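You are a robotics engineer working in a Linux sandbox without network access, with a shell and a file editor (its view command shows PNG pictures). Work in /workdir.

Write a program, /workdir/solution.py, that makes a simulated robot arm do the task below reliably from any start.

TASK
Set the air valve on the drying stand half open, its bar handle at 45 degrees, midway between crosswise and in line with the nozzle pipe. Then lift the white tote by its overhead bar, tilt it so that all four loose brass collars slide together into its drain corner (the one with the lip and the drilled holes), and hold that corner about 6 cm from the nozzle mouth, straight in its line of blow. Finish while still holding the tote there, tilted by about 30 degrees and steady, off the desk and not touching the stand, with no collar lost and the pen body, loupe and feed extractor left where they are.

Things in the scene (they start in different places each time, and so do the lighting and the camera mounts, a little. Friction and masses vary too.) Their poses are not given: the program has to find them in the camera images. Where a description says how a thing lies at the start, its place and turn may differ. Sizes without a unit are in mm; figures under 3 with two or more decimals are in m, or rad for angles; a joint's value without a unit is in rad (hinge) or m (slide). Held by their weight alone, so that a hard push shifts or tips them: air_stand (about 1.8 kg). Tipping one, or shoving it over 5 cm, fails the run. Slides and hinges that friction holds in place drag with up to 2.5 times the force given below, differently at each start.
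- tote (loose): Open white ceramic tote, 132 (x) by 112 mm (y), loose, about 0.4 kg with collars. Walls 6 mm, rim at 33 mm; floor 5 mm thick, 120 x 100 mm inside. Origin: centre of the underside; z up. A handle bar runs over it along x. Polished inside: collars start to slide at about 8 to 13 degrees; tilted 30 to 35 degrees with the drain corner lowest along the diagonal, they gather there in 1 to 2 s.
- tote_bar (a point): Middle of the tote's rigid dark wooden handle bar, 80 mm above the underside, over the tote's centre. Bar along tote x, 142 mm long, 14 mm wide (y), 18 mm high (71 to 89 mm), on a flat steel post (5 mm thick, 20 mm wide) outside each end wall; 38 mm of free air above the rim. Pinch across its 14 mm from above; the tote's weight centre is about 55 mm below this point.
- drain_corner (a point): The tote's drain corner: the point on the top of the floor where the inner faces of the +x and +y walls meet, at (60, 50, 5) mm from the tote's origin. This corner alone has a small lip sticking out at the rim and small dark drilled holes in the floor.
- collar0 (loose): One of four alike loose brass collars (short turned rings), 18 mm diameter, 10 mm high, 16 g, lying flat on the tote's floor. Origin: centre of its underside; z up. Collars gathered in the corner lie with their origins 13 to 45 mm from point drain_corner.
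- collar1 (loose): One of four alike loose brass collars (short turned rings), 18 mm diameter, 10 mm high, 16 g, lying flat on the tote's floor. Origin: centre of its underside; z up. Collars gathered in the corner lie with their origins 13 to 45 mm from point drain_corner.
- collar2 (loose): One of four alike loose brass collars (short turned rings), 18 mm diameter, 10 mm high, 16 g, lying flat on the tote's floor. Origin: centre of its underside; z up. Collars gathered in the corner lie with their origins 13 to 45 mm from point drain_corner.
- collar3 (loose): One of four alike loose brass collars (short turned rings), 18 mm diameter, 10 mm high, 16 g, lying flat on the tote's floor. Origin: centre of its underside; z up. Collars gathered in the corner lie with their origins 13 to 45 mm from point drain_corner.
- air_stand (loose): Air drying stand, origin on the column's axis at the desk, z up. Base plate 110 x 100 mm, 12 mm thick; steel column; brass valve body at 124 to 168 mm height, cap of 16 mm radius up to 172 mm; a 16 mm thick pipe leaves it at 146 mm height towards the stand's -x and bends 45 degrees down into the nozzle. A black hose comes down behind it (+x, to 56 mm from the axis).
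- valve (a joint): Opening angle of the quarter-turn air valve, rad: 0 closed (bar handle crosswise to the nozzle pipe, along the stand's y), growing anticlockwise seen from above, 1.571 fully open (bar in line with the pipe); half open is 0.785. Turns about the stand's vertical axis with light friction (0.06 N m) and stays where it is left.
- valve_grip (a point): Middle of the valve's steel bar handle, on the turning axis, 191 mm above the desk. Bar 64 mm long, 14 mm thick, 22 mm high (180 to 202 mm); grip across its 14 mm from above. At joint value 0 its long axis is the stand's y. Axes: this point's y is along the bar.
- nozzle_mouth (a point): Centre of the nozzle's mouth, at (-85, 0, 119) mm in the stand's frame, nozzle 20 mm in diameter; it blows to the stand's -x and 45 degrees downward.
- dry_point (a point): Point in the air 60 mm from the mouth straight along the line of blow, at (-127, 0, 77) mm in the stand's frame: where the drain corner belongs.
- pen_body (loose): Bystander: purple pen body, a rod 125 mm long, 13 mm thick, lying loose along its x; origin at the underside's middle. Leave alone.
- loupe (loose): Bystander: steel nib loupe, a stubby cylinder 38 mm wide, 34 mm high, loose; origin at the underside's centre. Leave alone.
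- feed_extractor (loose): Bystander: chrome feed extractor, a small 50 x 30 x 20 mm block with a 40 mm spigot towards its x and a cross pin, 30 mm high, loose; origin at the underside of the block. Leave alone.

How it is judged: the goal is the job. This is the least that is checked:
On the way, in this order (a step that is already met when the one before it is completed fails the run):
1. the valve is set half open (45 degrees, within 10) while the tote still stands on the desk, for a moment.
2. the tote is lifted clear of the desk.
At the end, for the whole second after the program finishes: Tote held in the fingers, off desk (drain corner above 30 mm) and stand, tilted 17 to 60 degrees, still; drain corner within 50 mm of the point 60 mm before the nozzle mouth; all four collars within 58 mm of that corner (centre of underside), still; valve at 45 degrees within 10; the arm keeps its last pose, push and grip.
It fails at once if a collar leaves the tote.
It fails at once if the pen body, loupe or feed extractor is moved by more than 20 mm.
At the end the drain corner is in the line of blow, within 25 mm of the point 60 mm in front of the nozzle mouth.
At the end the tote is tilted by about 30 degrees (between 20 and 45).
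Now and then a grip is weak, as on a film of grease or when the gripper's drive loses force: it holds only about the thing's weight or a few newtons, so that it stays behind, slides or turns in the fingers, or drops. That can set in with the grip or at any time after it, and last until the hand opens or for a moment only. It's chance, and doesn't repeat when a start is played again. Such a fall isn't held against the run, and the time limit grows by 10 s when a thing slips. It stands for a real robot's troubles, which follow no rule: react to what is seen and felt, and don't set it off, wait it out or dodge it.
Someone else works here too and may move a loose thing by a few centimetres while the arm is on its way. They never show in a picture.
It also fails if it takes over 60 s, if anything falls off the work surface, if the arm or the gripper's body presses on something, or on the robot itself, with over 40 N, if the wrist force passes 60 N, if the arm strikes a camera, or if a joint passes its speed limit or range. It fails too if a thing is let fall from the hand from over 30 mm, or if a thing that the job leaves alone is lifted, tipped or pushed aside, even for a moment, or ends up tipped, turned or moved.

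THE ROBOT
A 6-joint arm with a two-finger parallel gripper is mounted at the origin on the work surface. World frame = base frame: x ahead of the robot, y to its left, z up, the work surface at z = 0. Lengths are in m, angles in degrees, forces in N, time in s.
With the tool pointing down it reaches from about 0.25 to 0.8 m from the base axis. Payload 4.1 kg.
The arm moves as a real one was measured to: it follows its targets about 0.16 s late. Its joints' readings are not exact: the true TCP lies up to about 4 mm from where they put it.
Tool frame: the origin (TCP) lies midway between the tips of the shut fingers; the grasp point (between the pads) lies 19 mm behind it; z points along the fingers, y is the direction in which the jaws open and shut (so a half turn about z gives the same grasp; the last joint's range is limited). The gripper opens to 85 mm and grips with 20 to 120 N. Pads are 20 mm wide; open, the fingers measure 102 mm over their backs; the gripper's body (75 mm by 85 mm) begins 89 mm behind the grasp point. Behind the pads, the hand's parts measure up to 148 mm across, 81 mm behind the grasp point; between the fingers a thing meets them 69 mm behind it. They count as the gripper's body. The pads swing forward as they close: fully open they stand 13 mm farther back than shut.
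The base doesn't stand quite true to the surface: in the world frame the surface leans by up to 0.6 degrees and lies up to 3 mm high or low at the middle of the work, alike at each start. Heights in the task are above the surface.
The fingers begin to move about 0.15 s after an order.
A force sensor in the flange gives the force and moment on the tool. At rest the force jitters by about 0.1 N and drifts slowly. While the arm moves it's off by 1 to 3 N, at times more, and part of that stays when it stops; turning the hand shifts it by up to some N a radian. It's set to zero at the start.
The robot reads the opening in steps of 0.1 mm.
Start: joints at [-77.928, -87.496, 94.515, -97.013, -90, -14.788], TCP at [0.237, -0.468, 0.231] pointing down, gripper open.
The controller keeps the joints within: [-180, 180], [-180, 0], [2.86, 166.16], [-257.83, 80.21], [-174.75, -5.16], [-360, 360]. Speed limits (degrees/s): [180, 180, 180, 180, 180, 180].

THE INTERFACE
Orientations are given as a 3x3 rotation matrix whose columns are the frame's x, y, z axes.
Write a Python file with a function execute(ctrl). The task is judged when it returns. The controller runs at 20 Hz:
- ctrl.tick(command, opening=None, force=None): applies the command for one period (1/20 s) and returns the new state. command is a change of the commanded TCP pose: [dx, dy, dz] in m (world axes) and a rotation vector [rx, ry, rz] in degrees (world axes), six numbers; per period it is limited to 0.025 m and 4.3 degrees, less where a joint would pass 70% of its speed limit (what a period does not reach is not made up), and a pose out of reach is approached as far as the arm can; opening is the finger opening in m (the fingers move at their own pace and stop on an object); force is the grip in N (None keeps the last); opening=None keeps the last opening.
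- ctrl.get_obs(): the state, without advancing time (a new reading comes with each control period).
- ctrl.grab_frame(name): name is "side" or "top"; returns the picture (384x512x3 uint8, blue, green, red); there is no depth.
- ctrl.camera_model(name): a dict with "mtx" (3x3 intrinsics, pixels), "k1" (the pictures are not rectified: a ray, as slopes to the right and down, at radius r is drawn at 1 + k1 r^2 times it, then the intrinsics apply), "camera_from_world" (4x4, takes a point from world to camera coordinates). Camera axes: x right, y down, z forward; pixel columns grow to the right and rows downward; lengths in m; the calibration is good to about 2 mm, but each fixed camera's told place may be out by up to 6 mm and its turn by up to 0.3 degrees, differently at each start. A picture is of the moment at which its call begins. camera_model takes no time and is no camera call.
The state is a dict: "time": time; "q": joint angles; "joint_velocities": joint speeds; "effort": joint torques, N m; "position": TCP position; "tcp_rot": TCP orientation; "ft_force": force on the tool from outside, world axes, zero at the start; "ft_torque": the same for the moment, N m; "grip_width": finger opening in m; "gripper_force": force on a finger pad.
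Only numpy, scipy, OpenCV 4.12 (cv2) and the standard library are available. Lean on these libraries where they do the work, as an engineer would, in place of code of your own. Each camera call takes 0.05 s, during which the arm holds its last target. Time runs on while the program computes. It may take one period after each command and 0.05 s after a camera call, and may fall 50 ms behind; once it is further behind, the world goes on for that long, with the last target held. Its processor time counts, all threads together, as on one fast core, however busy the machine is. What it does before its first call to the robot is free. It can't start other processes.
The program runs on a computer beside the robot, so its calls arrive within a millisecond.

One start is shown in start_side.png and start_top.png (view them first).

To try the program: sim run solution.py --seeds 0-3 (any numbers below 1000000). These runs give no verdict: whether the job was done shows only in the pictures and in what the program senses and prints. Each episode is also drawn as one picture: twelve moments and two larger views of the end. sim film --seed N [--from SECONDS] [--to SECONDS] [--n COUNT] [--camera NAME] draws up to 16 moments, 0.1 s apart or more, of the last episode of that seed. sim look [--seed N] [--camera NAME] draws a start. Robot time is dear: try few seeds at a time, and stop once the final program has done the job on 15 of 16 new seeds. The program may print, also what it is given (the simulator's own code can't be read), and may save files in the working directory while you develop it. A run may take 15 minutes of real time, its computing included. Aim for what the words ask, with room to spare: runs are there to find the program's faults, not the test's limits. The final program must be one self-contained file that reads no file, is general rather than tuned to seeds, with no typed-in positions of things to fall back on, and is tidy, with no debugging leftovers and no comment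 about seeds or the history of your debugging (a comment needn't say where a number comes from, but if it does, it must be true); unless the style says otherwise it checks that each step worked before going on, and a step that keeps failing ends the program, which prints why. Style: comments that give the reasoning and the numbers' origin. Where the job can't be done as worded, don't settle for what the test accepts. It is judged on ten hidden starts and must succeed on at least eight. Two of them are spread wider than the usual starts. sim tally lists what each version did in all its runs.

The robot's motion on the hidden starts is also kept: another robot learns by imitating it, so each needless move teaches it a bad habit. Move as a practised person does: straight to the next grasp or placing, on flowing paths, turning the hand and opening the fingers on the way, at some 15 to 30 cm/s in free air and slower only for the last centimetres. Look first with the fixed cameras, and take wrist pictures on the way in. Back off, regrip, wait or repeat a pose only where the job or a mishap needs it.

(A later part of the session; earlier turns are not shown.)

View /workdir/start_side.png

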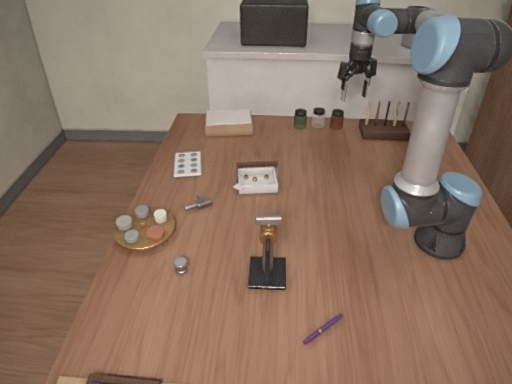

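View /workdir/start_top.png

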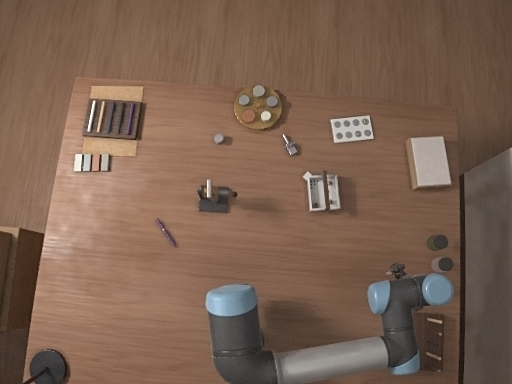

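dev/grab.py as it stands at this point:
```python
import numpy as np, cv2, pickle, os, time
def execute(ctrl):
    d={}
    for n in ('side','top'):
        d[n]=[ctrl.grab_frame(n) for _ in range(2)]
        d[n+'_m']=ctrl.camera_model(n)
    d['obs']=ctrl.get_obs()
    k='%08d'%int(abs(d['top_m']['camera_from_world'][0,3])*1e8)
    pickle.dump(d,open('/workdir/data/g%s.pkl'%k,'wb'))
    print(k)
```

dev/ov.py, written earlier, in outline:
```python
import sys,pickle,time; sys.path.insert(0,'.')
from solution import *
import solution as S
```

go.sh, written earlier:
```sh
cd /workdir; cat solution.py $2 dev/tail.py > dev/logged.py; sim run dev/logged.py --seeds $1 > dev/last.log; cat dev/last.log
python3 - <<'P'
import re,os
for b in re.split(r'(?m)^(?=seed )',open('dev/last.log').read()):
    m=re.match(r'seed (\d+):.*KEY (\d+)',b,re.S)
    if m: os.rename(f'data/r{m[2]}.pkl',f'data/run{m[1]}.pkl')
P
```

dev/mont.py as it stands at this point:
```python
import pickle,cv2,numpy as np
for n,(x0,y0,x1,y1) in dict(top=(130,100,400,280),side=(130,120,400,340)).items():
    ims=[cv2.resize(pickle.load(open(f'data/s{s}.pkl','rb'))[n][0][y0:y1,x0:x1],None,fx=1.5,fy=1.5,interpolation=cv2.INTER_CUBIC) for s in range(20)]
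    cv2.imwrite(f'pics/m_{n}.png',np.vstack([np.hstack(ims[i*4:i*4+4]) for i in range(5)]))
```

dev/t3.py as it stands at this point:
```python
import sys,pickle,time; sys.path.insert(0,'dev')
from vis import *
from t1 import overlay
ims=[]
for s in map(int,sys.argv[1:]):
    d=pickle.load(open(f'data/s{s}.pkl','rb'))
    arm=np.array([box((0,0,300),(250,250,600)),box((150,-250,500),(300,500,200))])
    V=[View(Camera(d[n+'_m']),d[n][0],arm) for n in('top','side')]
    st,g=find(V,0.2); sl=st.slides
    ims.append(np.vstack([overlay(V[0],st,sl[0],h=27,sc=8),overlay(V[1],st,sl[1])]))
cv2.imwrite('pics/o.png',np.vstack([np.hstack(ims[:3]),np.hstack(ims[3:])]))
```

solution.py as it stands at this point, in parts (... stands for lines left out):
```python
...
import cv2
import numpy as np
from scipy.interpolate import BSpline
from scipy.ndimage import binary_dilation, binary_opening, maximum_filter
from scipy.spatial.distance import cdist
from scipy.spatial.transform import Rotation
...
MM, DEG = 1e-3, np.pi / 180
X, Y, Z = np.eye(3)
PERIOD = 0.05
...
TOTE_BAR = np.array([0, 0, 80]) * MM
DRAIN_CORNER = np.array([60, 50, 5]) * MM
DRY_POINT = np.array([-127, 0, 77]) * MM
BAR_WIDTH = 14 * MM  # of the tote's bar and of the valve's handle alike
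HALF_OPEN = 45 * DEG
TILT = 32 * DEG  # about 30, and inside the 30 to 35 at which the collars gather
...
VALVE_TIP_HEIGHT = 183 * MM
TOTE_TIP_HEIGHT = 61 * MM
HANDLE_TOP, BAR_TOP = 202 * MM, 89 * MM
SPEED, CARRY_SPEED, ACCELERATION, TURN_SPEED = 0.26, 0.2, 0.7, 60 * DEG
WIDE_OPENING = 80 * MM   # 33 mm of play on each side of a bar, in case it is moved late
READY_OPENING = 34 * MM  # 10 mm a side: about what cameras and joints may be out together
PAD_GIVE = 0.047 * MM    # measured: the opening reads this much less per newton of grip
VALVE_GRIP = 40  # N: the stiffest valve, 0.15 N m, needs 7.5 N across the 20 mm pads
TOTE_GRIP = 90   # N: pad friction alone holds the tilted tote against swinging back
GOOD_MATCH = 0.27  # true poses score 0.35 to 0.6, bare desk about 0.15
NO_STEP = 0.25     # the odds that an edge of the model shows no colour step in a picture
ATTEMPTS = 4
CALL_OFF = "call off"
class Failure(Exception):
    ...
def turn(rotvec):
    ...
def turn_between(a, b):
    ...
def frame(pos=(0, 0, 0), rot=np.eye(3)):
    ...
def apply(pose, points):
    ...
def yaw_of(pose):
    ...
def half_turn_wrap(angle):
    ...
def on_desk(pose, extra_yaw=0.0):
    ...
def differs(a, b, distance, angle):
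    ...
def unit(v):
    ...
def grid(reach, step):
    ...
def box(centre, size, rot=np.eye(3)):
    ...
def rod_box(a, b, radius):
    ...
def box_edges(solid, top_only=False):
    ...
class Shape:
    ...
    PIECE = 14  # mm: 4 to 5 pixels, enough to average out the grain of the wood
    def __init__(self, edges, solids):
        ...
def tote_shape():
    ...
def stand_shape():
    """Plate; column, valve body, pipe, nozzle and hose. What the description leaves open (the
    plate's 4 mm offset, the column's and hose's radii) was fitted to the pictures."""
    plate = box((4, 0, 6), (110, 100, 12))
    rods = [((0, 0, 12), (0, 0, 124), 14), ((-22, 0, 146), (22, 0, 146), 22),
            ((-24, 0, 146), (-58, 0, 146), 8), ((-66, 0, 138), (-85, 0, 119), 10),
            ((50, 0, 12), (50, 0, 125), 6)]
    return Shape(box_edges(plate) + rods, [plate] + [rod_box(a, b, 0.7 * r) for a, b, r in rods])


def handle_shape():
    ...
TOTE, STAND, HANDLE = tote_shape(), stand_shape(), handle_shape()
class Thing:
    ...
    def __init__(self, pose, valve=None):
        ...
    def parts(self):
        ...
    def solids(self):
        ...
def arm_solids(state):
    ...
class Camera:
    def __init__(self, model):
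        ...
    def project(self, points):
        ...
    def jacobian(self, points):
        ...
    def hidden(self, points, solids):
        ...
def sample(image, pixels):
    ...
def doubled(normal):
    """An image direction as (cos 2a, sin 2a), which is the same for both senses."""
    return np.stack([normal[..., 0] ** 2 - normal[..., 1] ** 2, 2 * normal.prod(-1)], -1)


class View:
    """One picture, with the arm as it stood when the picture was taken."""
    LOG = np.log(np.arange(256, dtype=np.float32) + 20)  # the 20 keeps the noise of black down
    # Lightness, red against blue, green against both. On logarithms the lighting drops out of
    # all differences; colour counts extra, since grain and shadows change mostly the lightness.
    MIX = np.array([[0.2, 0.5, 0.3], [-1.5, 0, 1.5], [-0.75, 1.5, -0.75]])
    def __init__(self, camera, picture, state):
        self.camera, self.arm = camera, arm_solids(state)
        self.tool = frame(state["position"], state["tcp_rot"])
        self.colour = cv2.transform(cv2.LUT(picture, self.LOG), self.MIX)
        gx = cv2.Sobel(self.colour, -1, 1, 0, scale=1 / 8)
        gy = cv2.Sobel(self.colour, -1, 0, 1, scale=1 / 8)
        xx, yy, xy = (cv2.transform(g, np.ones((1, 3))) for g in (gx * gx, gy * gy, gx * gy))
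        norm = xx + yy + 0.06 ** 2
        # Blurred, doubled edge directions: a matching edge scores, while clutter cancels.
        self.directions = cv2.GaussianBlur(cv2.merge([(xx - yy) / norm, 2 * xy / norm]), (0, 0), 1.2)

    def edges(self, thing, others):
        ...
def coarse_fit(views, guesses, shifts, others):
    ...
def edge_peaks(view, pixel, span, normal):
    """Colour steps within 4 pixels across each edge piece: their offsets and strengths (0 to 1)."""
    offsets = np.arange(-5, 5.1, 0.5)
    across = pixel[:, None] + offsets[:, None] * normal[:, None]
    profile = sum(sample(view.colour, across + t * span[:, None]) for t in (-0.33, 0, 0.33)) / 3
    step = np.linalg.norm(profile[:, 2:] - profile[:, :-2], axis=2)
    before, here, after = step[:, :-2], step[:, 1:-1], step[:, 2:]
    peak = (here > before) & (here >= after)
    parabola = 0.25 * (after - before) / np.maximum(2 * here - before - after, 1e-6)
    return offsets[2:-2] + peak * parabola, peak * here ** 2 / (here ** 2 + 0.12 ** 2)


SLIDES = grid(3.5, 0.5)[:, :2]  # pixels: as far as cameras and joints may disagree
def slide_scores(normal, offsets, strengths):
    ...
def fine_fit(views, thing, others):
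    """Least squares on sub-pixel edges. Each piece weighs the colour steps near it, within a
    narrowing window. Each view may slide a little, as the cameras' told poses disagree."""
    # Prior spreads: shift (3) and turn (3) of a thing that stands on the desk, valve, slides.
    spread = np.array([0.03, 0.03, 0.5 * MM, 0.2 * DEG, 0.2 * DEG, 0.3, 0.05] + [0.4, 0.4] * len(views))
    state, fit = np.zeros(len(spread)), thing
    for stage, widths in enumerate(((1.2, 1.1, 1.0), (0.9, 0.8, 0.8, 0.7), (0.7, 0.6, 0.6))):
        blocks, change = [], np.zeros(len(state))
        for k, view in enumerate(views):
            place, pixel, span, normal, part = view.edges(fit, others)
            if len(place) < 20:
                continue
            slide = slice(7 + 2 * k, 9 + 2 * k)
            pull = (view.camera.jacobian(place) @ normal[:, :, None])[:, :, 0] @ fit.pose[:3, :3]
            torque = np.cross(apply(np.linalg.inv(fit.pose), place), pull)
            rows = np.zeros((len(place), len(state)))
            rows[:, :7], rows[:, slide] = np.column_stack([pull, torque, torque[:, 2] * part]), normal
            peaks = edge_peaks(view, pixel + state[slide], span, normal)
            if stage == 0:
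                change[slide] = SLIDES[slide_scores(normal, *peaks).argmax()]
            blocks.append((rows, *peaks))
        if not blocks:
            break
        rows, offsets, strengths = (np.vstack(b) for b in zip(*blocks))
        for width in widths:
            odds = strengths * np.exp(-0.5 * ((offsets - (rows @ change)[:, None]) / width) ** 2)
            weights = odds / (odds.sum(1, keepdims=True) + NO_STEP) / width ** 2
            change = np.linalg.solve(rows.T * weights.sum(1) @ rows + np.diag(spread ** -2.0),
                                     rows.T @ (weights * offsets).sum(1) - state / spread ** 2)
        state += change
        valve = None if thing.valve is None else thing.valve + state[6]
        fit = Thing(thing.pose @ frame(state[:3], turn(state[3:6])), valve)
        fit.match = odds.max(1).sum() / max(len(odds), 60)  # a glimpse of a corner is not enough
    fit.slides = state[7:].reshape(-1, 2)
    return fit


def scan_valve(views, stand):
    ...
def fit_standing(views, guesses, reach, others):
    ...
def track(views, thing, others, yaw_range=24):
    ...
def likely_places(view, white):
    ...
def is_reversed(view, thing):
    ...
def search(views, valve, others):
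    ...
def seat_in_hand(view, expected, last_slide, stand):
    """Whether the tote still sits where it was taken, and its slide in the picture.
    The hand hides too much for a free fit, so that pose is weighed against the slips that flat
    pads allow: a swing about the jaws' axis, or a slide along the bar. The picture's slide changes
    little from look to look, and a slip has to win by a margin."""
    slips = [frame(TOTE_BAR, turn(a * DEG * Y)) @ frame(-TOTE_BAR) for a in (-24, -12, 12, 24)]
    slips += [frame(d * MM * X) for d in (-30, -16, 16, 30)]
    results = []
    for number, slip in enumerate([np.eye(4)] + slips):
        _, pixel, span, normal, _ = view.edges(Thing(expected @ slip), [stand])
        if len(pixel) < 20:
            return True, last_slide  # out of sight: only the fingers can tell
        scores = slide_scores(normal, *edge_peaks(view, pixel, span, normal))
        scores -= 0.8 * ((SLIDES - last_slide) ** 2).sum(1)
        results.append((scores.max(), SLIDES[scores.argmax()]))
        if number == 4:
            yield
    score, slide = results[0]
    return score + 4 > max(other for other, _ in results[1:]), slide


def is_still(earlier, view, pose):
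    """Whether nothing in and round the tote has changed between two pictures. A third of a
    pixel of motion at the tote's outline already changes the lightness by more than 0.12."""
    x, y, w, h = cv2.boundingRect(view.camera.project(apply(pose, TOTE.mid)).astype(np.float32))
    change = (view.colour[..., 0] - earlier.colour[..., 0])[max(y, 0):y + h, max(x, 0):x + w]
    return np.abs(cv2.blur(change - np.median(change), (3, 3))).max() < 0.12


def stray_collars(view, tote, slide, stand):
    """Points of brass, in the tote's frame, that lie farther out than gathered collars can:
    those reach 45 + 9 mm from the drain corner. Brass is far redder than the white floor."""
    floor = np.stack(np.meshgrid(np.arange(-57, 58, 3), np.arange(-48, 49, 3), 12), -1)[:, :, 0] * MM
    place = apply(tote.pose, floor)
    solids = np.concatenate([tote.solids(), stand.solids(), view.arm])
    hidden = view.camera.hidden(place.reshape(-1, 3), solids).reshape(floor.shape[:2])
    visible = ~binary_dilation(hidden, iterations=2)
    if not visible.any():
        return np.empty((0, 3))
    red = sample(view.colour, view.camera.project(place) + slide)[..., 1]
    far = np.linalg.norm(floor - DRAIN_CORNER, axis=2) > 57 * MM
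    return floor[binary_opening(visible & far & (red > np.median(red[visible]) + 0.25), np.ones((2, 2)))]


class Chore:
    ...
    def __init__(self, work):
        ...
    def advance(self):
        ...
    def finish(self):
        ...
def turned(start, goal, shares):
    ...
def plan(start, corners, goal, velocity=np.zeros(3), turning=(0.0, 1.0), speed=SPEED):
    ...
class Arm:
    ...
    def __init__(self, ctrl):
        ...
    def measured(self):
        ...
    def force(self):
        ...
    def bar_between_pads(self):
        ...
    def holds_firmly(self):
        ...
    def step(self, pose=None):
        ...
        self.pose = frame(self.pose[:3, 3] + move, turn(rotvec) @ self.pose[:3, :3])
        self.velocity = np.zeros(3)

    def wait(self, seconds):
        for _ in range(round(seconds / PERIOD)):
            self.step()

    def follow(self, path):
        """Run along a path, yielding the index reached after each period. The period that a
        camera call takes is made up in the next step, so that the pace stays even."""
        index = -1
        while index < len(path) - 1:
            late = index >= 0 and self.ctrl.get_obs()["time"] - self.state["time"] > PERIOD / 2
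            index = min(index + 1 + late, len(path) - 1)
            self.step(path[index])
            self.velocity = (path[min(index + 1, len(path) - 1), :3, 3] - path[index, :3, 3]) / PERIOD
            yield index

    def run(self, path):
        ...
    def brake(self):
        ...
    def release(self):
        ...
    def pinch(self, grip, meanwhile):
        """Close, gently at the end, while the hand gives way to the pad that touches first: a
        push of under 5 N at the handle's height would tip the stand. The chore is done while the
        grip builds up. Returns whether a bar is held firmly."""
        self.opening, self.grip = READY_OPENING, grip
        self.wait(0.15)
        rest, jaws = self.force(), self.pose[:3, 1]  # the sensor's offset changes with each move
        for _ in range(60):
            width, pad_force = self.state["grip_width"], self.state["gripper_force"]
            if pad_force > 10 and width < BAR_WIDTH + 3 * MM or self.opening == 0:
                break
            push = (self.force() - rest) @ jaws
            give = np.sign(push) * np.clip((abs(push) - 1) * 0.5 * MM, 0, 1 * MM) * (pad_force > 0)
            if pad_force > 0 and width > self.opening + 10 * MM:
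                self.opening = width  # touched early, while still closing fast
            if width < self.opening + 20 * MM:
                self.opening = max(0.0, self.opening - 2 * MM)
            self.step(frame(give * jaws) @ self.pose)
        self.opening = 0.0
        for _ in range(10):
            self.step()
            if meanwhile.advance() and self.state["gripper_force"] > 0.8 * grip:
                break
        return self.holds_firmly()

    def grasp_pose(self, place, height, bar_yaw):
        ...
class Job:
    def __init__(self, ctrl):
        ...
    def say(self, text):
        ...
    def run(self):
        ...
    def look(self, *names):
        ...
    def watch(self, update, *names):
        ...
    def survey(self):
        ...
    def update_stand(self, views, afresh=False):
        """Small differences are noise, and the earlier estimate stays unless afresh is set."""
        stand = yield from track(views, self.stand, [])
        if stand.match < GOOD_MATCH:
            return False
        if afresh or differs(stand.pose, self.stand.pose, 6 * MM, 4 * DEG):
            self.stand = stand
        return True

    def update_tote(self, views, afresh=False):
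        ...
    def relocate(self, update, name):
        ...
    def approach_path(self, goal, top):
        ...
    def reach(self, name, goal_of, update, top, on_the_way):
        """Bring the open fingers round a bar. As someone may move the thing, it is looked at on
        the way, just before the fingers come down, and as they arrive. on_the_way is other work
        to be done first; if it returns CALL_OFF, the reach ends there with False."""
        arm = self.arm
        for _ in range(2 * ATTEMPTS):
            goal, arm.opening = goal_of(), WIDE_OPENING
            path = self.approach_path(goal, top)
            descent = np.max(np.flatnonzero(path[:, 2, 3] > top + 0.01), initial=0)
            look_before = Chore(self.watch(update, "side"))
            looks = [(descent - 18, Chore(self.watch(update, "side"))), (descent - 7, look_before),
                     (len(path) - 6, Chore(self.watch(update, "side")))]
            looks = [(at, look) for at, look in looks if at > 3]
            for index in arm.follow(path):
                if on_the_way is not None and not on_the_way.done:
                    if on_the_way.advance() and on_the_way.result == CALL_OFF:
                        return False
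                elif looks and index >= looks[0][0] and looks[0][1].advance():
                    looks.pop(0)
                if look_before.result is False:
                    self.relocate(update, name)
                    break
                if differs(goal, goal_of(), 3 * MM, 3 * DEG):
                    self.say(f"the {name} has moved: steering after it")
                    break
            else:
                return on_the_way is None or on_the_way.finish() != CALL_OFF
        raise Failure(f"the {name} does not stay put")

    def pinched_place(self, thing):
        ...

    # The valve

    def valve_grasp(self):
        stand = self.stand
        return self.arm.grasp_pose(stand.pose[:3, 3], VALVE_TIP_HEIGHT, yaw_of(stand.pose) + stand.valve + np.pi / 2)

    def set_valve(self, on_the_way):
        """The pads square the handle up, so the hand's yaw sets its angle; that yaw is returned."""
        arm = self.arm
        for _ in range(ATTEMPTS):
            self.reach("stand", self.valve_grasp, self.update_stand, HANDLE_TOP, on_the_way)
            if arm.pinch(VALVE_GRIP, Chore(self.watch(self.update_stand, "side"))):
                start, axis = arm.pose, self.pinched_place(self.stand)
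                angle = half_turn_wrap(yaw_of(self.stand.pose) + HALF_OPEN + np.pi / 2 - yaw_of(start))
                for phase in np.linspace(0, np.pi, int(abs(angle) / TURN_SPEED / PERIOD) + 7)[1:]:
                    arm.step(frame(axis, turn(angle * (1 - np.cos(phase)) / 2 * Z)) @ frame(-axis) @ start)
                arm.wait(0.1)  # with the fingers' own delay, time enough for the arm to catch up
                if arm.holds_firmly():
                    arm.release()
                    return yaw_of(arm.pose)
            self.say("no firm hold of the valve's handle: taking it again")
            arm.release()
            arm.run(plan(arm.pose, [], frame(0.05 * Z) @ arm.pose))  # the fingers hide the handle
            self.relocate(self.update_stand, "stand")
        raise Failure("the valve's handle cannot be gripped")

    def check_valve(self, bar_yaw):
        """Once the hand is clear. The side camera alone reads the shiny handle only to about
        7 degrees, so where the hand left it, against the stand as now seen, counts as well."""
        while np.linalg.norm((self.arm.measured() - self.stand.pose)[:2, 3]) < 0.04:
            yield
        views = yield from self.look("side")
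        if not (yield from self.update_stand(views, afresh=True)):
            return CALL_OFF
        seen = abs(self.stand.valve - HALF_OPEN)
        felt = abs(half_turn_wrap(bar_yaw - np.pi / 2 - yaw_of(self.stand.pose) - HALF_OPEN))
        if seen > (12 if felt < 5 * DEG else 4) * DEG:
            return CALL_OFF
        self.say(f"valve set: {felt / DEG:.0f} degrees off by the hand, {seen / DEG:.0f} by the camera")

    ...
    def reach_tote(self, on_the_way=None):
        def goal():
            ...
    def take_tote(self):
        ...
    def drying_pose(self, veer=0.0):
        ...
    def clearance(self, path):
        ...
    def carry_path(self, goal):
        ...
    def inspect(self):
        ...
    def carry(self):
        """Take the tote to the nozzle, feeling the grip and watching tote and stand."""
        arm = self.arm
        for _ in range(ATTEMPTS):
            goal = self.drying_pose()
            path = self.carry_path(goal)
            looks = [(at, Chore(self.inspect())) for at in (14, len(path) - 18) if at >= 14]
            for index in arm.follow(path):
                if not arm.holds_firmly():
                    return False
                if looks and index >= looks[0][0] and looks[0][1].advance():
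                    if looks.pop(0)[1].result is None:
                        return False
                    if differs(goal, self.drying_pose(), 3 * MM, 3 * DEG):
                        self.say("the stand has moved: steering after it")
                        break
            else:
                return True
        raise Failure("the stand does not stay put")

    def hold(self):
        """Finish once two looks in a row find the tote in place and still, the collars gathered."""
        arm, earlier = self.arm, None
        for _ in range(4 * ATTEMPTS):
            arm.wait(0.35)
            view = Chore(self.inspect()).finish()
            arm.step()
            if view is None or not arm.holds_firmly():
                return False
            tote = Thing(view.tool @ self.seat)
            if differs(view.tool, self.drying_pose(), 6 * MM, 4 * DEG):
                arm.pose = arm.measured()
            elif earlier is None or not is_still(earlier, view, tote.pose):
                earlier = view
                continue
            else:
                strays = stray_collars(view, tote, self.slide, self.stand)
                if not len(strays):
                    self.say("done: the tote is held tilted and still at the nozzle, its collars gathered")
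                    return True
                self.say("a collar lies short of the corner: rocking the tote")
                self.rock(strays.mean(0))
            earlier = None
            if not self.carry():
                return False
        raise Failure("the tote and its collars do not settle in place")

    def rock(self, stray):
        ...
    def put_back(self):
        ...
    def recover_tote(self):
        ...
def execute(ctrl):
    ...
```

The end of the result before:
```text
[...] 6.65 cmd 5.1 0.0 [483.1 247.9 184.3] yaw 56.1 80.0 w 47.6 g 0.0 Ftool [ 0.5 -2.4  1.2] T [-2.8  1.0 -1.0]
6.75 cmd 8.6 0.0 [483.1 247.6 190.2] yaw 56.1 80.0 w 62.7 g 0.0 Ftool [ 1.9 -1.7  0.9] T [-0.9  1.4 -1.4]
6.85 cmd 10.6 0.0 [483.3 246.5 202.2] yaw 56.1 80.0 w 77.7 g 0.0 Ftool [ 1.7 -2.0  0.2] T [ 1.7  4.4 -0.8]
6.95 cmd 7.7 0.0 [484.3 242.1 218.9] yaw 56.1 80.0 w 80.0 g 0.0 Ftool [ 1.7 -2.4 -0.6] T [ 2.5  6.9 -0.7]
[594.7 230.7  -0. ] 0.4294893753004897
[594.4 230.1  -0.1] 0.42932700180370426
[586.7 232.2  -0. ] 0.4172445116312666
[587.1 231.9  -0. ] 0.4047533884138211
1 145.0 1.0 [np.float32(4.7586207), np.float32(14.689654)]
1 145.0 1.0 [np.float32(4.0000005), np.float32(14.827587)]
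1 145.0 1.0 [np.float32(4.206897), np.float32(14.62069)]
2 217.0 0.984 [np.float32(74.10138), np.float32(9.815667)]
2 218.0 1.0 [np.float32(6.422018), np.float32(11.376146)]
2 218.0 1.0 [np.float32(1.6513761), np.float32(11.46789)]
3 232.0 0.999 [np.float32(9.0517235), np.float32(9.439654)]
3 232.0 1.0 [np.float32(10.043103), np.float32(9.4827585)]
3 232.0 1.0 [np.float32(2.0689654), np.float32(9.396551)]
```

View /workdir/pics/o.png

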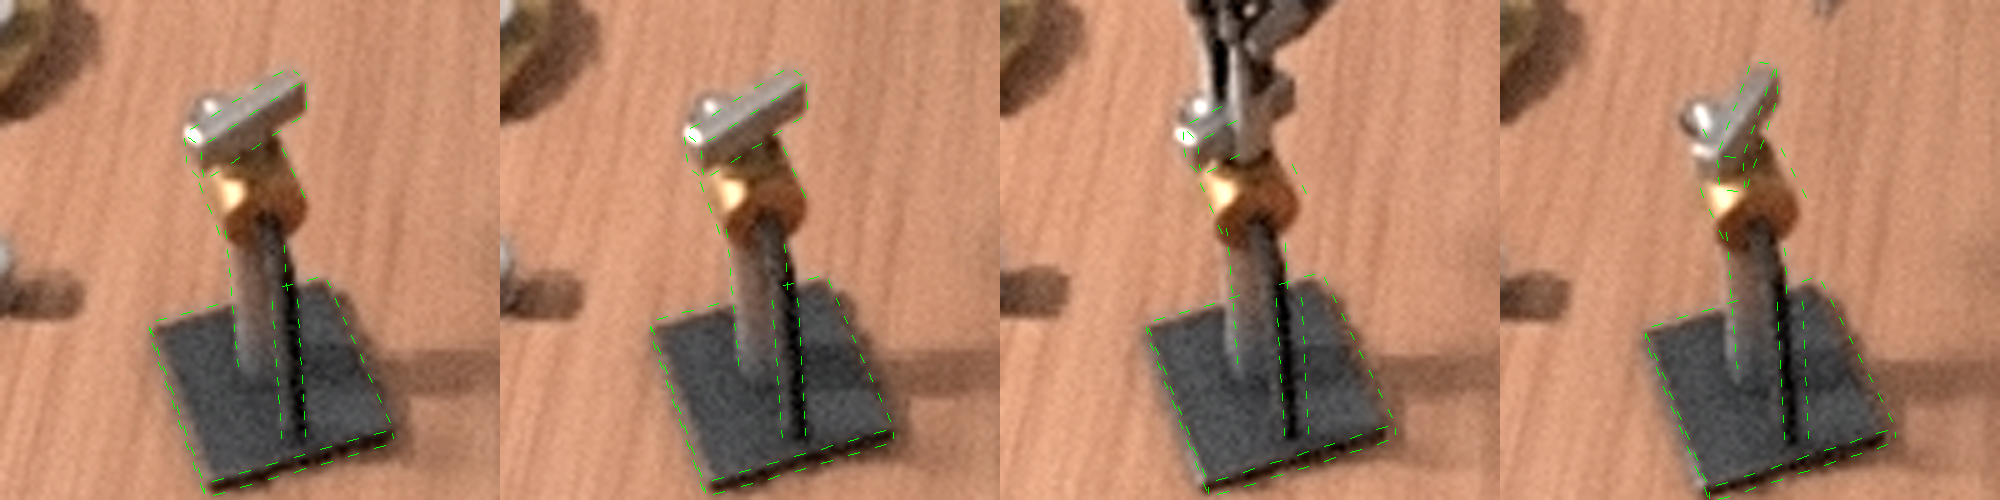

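```bash
cd /workdir; sim run dev/grab.py --seeds 20-49 > dev/grab.log; python3 - <<'E'
import re,os
t=open('dev/grab.log').read()
for s,k in re.findall(r'seed (\d+):.*?printed:\s+(\d+)',t,re.S): os.rename(f'data/g{k}.pkl',f'data/s{s}.pkl')
E
cat > dev/t8.py <<'E'
import os; os.environ['OMP_NUM_THREADS']='1';os.environ['OPENBLAS_NUM_THREADS']='1'
import sys,pickle,types,numpy as np
from multiprocessing import Pool
src=open('solution.py').read()
def run(reps):
    s=src
    for a,b in reps:
        assert a in s,a; s=s.replace(a,b)
    S=types.ModuleType('S'); exec(s,S.__dict__); F=lambda g:S.Chore(g).finish()
    E=[];rng=np.random.default_rng(0)
    for k in range(50):
        d=pickle.load(open(f'data/s{k}.pkl','rb')); C={n:S.Camera(d[n+'_m']) for n in('top','side')}
        V=[S.View(C[n],d[n][0],d['obs']) for n in C]
        st=F(S.search(V,0.,[])); to=F(S.search(V,None,[st]))
        for v,x in zip(V,st.slides): v.camera.shift+=x
        v=S.View(C['side'],d['side'][1],d['obs']); e=[]
        for _ in range(3):
            t=F(S.track([v],S.Thing(S.frame([*rng.uniform(-.004,.004,2),0])@S.on_desk(st.pose,rng.uniform(-.05,.05)),st.valve),[]))
            e.append([np.linalg.norm((t.pose-st.pose)[:2,3])*1e3,abs(S.yaw_of(t.pose)-S.yaw_of(st.pose))/S.DEG,abs(t.valve-st.valve)/S.DEG])
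        E.append([np.linalg.norm(st.slides-to.slides),*np.max(e,0),st.match,to.match,S.yaw_of(st.pose)/S.DEG,S.yaw_of(to.pose)/S.DEG,st.valve/S.DEG])
    return np.array(E)
M="[-1.5, 0, 1.5], [-0.75, 1.5, -0.75]"; G="0.12 ** 2"
VAR={'base':[], 'g.2':[(G,'0.2 ** 2')], 'g.3':[(G,'0.3 ** 2')],
 'c2.2 g.2':[(M,"[-2.2, 0, 2.2], [-1.1, 2.2, -1.1]"),(G,'0.2 ** 2')],
 'off8 g.2':[("+ 20)","+ 8)"),(G,'0.2 ** 2')],
 'rel':[("peak * here ** 2 / (here ** 2 + 0.12 ** 2)","peak * here ** 2 / (here ** 2 + 0.1 ** 2 + 0.25 * here.max(1, keepdims=True) ** 2)")],
 'hose':[("((50, 0, 12), (50, 0, 125), 6)]","((50, 0, 12), (50, 0, 125), 5), ((26, 0, 146), (50, 0, 128), 5)]")],
 'px3':[("box((4, 0, 6)","box((2.5, 0, 6)")],'px5':[("box((4, 0, 6)","box((5, 0, 6)")],
 'col15':[("124), 14)","124), 15)")],'col13':[("124), 14)","124), 13)")],
 'tilt':[("0.2 * DEG, 0.2 * DEG","0.4 * DEG, 0.4 * DEG")]}
if __name__=='__main__':
    np.set_printoptions(precision=2,suppress=True,linewidth=200)
    for n,E in zip(VAR,Pool(4).map(run,VAR.values())):
        print(n.ljust(10),'rms',np.sqrt((E[:,:4]**2).mean(0)),'max',E[:,:4].max(0),E[:,:4].argmax(0),'match',E[:,4:6].mean(0),E[:,4:6].min(0),E[:,6:].min(0).round(),E[:,6:].max(0).round())
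E
python3 dev/t8.py
```

```text
base       rms [0.72 1.77 0.41 2.11] max [2.7  5.92 0.98 7.81] [24  1 45  0] match [0.5  0.49] [0.39 0.43] [ 77. -59.   1.] [132.  48.  26.]
g.2        rms [0.75 1.71 0.54 2.1 ] max [2.58 5.55 2.43 6.34] [24  1  0  0] match [0.36 0.39] [0.26 0.33] [ 77. -59.   1.] [132.  48.  27.]
g.3        rms [ 0.73 10.58  0.7   4.64] max [ 2.34 73.7   3.07 28.24] [24  1  0  1] match [0.25 0.29] [0.16 0.25] [-91. -59.   1.] [133.  48.  30.]
c2.2 g.2   rms [0.75 1.59 0.45 2.23] max [2.68 3.74 1.17 8.49] [24 13  0  0] match [0.39 0.4 ] [0.29 0.33] [ 77. -59.   1.] [132.  48.  26.]
off8 g.2   rms [0.7  1.76 0.48 2.34] max [2.49 6.22 1.88 9.94] [24  1  0  0] match [0.4  0.41] [0.3  0.33] [ 77. -59.   1.] [132.  48.  27.]
rel        rms [0.71 1.69 0.48 1.89] max [2.64 5.77 1.89 5.86] [24  1  0  0] match [0.43 0.4 ] [0.34 0.36] [ 77. -59.   1.] [132.  48.  26.]
hose       rms [0.71 1.58 0.37 2.17] max [2.7  3.83 0.94 8.41] [24 13 22  0] match [0.5  0.49] [0.4  0.43] [ 77. -59.   1.] [133.  48.  26.]
px3        rms [0.72 1.76 0.44 2.21] max [2.79 5.23 1.55 6.43] [24  1 48 19] match [0.49 0.49] [0.39 0.43] [ 77. -59.   1.] [132.  48.  26.]
px5        rms [0.63 1.87 0.49 2.3 ] max [ 1.27  6.01  2.11 10.95] [21  1  0  0] match [0.5  0.49] [0.39 0.43] [ 77. -59.   0.] [132.  48.  27.]
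col15      rms [0.73 1.76 0.43 2.12] max [2.75 5.62 1.3  7.87] [24  1  1  0] match [0.49 0.49] [0.39 0.43] [ 77. -59.   1.] [132.  48.  27.]
col13      rms [0.72 1.79 0.44 2.12] max [2.77 5.84 1.19 7.25] [24  1  0  0] match [0.5  0.49] [0.39 0.43] [ 77. -59.   1.] [132.  48.  26.]
tilt       rms [0.72 1.73 0.39 1.98] max [2.74 6.22 1.01 6.13] [24  1 45  0] match [0.5  0.49] [0.39 0.44] [ 77. -59.   1.] [132.  48.  26.]
```

```bash
cd /workdir; python3 - <<'E'
s=open('solution.py').read()
def rep(a,b):
    global s
    assert s.count(a)==1,(a,s.count(a)); s=s.replace(a,b)
def sub(a,b,new):
    global s
    i=s.index(a); j=s.index(b,i); s=s[:i]+new+s[j:]
rep("((50, 0, 12), (50, 0, 125), 6)]","((50, 0, 12), (50, 0, 125), 5), ((26, 0, 146), (50, 0, 128), 5)]")
rep("        self.colour = cv2.transform(","        self.picture = picture\n        self.colour = cv2.transform(")
sub("def is_still(","def stray_collars(",'''def is_still(earlier, view, pose):
    """Whether nothing in and round the tote has changed between two pictures. The limit is three
    times the noise of a dark picture, and about what 1 mm of motion does at the tote's outline."""
    x, y, w, h = cv2.boundingRect(view.camera.project(apply(pose, TOTE.mid)).astype(np.float32))
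    before, now = (v.picture[max(y, 0):y + h, max(x, 0):x + w].mean(2) for v in (earlier, view))
    return np.abs(cv2.blur(now - before, (3, 3))).max() < 0.14 * np.percentile(now, 95)


''')
rep('''        self.opening = 0.0
        for _ in range(10):
''','''        # Both pads are on: what the lagging arm has not yet given would only drag the thing.
        self.opening = 0.0
        self.step(frame(jaws * (jaws @ (self.measured() - self.pose)[:3, 3])) @ self.pose)
        for _ in range(10):
''')
sub("            for index in arm.follow(path):\n                if on_the_way","                if on_the_way is not None and not",'''            for index in arm.follow(path, linger=lambda: looks):
''')
rep("(len(path) - 6, Chore","(len(path) - 3, Chore")
rep("                return on_the_way is None or on_the_way.finish() != CALL_OFF\n","                return True\n")
rep("linger=lambda: looks","linger=lambda: looks or on_the_way is not None and not on_the_way.done")
sub("    def follow(","            late = ",'''    def follow(self, path, linger=lambda: False):
        """Run along a path, yielding the index reached after each period, and stay at its end for
        as long as linger says. The period that a camera call takes is made up in the next step,
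        so that the pace stays even."""
        index = -1
        while index < len(path) - 1 or linger():
''')
sub("    def set_valve(","    def check_valve(",'''    def turn_handle(self):
        """Turn the pinched handle to half open. The pads square it up, so the hand's yaw is its
        angle; but a stiff valve can take the stand round too, which a look then makes good."""
        arm = self.arm
        for again in range(3):
            angle = half_turn_wrap(yaw_of(self.stand.pose) + HALF_OPEN + np.pi / 2 - yaw_of(arm.pose))
            if again and abs(angle) < 3 * DEG:
                break
            start, axis = arm.pose, self.pinched_place(self.stand)
            for phase in np.linspace(0, np.pi, int(abs(angle) / TURN_SPEED / PERIOD) + 7)[1:]:
                arm.step(frame(axis, turn(angle * (1 - np.cos(phase)) / 2 * Z)) @ frame(-axis) @ start)
            Chore(self.watch(self.update_stand, "side")).finish()
            arm.step()
            if not arm.holds_firmly():
                return False
        return True

    def set_valve(self, on_the_way):
        """Returns the yaw at which the hand left the handle."""
        arm = self.arm
        for _ in range(ATTEMPTS):
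            self.reach("stand", self.valve_grasp, self.update_stand, HANDLE_TOP, on_the_way)
            done = arm.pinch(VALVE_GRIP, Chore(self.watch(self.update_stand, "side"))) and self.turn_handle()
            arm.release()
            if done:
                return yaw_of(arm.pose)
            self.say("no firm hold of the valve's handle: taking it again")
            arm.run(plan(arm.pose, [], frame(0.05 * Z) @ arm.pose))  # the fingers hide the handle
            self.relocate(self.update_stand, "stand")
        raise Failure("the valve's handle cannot be gripped")

''')
rep("6 * MM, 4 * DEG):\n            self.stand = stand","6 * MM, 3 * DEG):\n            self.stand = stand")
rep("if seen > (12 if felt","if seen > (15 if felt")
rep("""reads the shiny handle only to about
        7 degrees, so""","""can misread the shiny handle by some
        10 degrees, so""")
open('solution.py','w').write(s)
E
cat > dev/t9.py <<'E'
import sys; sys.path.insert(0,'dev')
from ov import *
ims=[]
for k in (24,21):
    d=pickle.load(open(f'data/s{k}.pkl','rb')); C={n:Camera(d[n+'_m']) for n in('top','side')}
    V=[View(C[n],d[n][0],d['obs']) for n in C]
    st=F(search(V,0.,[])); to=F(search(V,None,[st])); print(st.slides,to.slides)
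    ims.append(np.hstack([overlay(V[i],V[i].picture,t,i) for t in(st,to) for i in(0,1)]))
cv2.imwrite('pics/o.png',np.vstack(ims))
E
python3 dev/t9.py; bash dev/go.sh 5-8
```

View /workdir/pics/o.png

```text
[[-0.3 -0.5]
 [ 0.4 -0.1]] [[-1.3  1. ]
 [-0.7 -1.8]]
[[-1.6 -1.9]
 [ 1.3 -0.4]] [[-0.5 -1.2]
 [ 1.1 -0.3]]
seed 5: ran (17.95 s)
  peaks (forces smoothed over 0.04 s; joint_speed as a share of its limit): {'wrist_N': 6.05, 'joint_speed': 0.3}
  printed:
       . 0.00 search [592. 376.   0.] yaw 108.2 v 17 m 0.54 
       . 0.35 search [ 477. -297.   -0.] yaw -59.1  m 0.51 
       . 3.15 track [592. 375.  -0.] yaw 108.8 v 17 m 0.52 
       . 3.70 track [592. 375.  -0.] yaw 109.0 v 17 m 0.51 
       . 4.40 track [592. 375.  -0.] yaw 108.5 v 14 m 0.52 
       . 5.75 track [591. 376.  -0.] yaw 108.9 v 14 m 0.52 
       . 5.75 pinch True gave [ 0.3 -0.4  0. ] w 11.8 f 41
       . 6.50 track [592. 376.  -0.] yaw 109.0 v 19 m 0.47 
       . 7.80 track [592. 376.  -0.] yaw 109.0 v 45 m 0.53 
      7.8 s: valve set: 1 degrees off by the hand, 0 by the camera
       . 9.60 track [ 479. -296.    0.] yaw -59.3  m 0.45 
       . 10.15 track [ 479. -296.    0.] yaw -59.0  m 0.44 
       . 10.90 track [ 479. -296.    0.] yaw -59.0  m 0.43 
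       . 12.20 track [ 479. -297.    0.] yaw -59.3  m 0.45 
       . 12.20 pinch True gave [0. 0. 0.] w 9.8 f 89
       . 12.20 carry n 71 clearance 28
       . 13.10 seat (np.True_, array([-0.5,  0.5])) [ 28. -27.  -3. -11. -35. -15.  12.  15. -11.]
       . 13.25 track [592. 376.  -0.] yaw 109.1 v 45 m 0.54 
       . 15.05 seat (np.True_, array([-0.5,  1.5])) [ 29. -11.   1.   6. -16. -20.   0.   2. -11.]
       . 15.20 track [592. 376.  -0.] yaw 109.1 v 45 m 0.54 
       . 16.10 seat (np.True_, array([0., 2.])) [19.  2. 10. 13.  7. -2.  7.  4. -3.]
       . 16.10 track [592. 376.  -0.] yaw 108.9 v 46 m 0.52 
       . 16.55 seat (np.True_, array([0., 2.])) [20.  3. 10. 16.  6. -2.  9.  4. -3.]
       . 16.55 track [592. 376.  -0.] yaw 108.9 v 45 m 0.52 
     16.6 s: done: the tote is held tilted and still at the nozzle, its collars gathered
    KEY 00195633
seed 6: ran (15.85 s)
  peaks (forces smoothed over 0.04 s; joint_speed as a share of its limit): {'wrist_N': 6.05, 'joint_speed': 0.29}
  printed:
       . 0.00 search [482. 263.  -0.] yaw 117.2 v 18 m 0.55 
       . 0.35 search [ 525. -131.   -0.] yaw -11.5  m 0.50 
       . 2.60 track [482. 263.  -0.] yaw 117.4 v 16 m 0.54 
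       . 3.15 track [482. 263.  -0.] yaw 117.9 v 18 m 0.54 
       . 3.85 track [482. 262.  -0.] yaw 117.4 v 18 m 0.55 
       . 5.20 track [480. 266.  -0.] yaw 117.0 v 12 m 0.59 
       . 5.20 pinch True gave [ 0.3 -0.3  0. ] w 11.7 f 41
       . 5.95 track [481. 265.  -0.] yaw 123.4 v 13 m 0.58 
       . 6.45 track [481. 264.  -0.] yaw 124.1 v 15 m 0.58 
       . 7.70 track [481. 265.  -0.] yaw 124.5 v 44 m 0.55 
      7.7 s: valve set: 1 degrees off by the hand, 1 by the camera
       . 8.50 track [ 525. -130.    0.] yaw -12.0  m 0.37 
       . 9.05 track [ 524. -131.    0.] yaw -11.7  m 0.36 
       . 9.80 track [ 524. -130.    0.] yaw -11.5  m 0.36 
       . 11.10 track [ 525. -131.    0.] yaw -11.5  m 0.37 
       . 11.10 pinch True gave [0. 0. 0.] w 9.8 f 89
       . 11.10 carry n 51 clearance 28
       . 12.00 seat (np.True_, array([0., 0.])) [  8. -38. -23. -33. -52. -40. -30. -17. -32.]
       . 12.15 track [481. 264.  -0.] yaw 124.2 v 45 m 0.55 
       . 12.95 seat (np.True_, array([0., 1.])) [ 18. -22.   1.   1. -19. -24. -10. -10. -24.]
       . 13.10 track [481. 264.  -0.] yaw 124.1 v 45 m 0.55 
       . 14.00 seat (np.True_, array([0., 2.])) [31.  5. 24. 20.  9.  4. 14.  6. -7.]
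       . 14.00 track [481. 264.  -0.] yaw 124.4 v 45 m 0.54 
       . 14.45 seat (np.True_, array([0., 2.])) [30.  5. 18. 21. 10.  2. 13.  3. -7.]
       . 14.45 track [481. 264.  -0.] yaw 124.3 v 45 m 0.55 
     14.6 s: done: the tote is held tilted and still at the nozzle, its collars gathered
    KEY 05833316
seed 7: ran (15.0 s)
  peaks (forces smoothed over 0.04 s; joint_speed as a share of its limit): {'wrist_N': 5.88, 'joint_speed': 0.36}
  printed:
       . 0.00 search [506. 252.  -0.] yaw 96.4 v 2 m 0.52 
       . 0.35 search [ 598. -193.   -0.] yaw 28.3  m 0.46 
       . 2.60 track [507. 252.  -0.] yaw 96.7 v -0 m 0.51 
       . 3.15 track [507. 252.  -0.] yaw 96.5 v -0 m 0.51 
       . 3.80 track [506. 252.  -0.] yaw 96.5 v 2 m 0.53 
       . 5.15 track [506. 254.  -0.] yaw 97.5 v 1 m 0.57 
       . 5.15 pinch True gave [ 0.1 -0.6  0. ] w 11.7 f 41
       . 6.15 track [506. 254.  -0.] yaw 97.8 v 3 m 0.54 
       . 7.45 track [506. 252.  -0.] yaw 97.7 v 43 m 0.54 
      7.5 s: valve set: 1 degrees off by the hand, 2 by the camera
       . 8.10 track [ 598. -192.    0.] yaw 28.7  m 0.34 
       . 8.65 track [ 598. -193.    0.] yaw 29.0  m 0.34 
       . 9.35 track [ 598. -193.    0.] yaw 28.6  m 0.36 
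       . 10.65 track [ 598. -193.    0.] yaw 28.1  m 0.37 
       . 10.65 pinch True gave [ 0. -0.  0.] w 9.8 f 89
       . 10.65 carry n 43 clearance 28
       . 11.55 seat (np.True_, array([0., 0.])) [ 11. -38. -33. -26. -39. -32. -20. -14. -36.]
       . 11.70 track [507. 252.  -0.] yaw 97.8 v 44 m 0.55 
       . 12.10 seat (np.True_, array([-0.5,  0.5])) [ 14. -25. -17. -18. -32. -27. -19. -10. -26.]
       . 12.25 track [507. 253.  -0.] yaw 97.8 v 43 m 0.55 
       . 13.15 seat (np.True_, array([0., 1.])) [24. -5.  5. 12. -0. -8.  4.  1. -6.]
       . 13.15 track [506. 252.  -0.] yaw 97.7 v 46 m 0.53 
       . 13.60 seat (np.True_, array([0., 1.])) [25. -1.  7. 12. -0. -8.  4.  2. -6.]
       . 13.60 track [506. 252.  -0.] yaw 97.7 v 46 m 0.54 
     13.7 s: done: the tote is held tilted and still at the nozzle, its collars gathered
    KEY 06954657
seed 8: ran (18.0 s)
  peaks (forces smoothed over 0.04 s; joint_speed as a share of its limit): {'wrist_N': 7.98, 'joint_speed': 0.38}; upsets: ['air_stand was moved 16 mm at 4.0 s']
  printed:
       . 0.00 search [587. 296.   0.] yaw 125.5 v 1 m 0.49 
       . 0.35 search [ 560. -295.    0.] yaw -17.1  m 0.50 
       . 2.90 track [587. 295.  -0.] yaw 124.6 v 0 m 0.44 
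       . 3.45 track [587. 295.  -0.] yaw 124.7 v -0 m 0.44 
       . 4.10 track [587. 295.  -0.] yaw 124.6 v -2 m 0.47 
       . 5.45 track [597. 307.  -0.] yaw 125.8 v -3 m 0.46 
       . 5.45 pinch True gave [-3.9  5.3  0. ] w 11.7 f 41
       . 6.45 track [594. 308.  -0.] yaw 128.9 v -6 m 0.45 
       . 6.90 track [593. 309.  -0.] yaw 129.5 v -5 m 0.44 
       . 8.10 track [594. 309.  -0.] yaw 129.6 v 44 m 0.47 
      8.1 s: valve set: 1 degrees off by the hand, 1 by the camera
       . 9.55 track [ 560. -298.    0.] yaw -16.9  m 0.39 
       . 10.10 track [ 560. -298.    0.] yaw -17.1  m 0.38 
       . 10.85 track [ 560. -297.    0.] yaw -16.9  m 0.38 
       . 12.15 track [ 558. -305.    0.] yaw -17.4  m 0.38 
       . 12.15 pinch True gave [0.2 0.8 0. ] w 9.7 f 89
       . 12.15 carry n 64 clearance 28
       . 13.05 seat (np.True_, array([ 1. , -1.5])) [ 14. -37. -18. -17. -34. -37.  -2. -18. -35.]
       . 13.20 track [594. 309.  -0.] yaw 129.6 v 45 m 0.48 
       . 14.65 seat (np.True_, array([ 1.5, -1.5])) [ 21.  -7.   3.  12.   4. -10.   8.  -6. -17.]
       . 14.80 track [594. 309.  -0.] yaw 129.6 v 45 m 0.48 
       . 15.70 seat (np.True_, array([ 1.5, -1.5])) [ 29.   5.  13.  21.   4.  -3.  18.  -1. -10.]
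       . 15.70 track [594. 309.  -0.] yaw 130.3 v 44 m 0.43 
       . 16.15 seat (np.True_, array([ 1.5, -1.5])) [ 29.   5.  12.  20.   4.  -3.  19.  -0. -10.]
       . 16.15 track [594. 309.  -0.] yaw 130.2 v 45 m 0.44 
       . 16.60 seat (np.True_, array([ 1.5, -1.5])) [29.  5. 12. 20.  4. -3. 19. -1. -9.]
       . 16.60 track [594. 309.  -0.] yaw 130.3 v 45 m 0.44 
     16.7 s: done: the tote is held tilted and still at the nozzle, its collars gathered
    KEY 01941689
seed 5 drawn, picture: /workdir/pics/film_65_5.png
seed 6 drawn, picture: /workdir/pics/film_65_6.png
seed 7 drawn, picture: /workdir/pics/film_65_7.png
seed 8 drawn, picture: /workdir/pics/film_65_8.png
4 run
```

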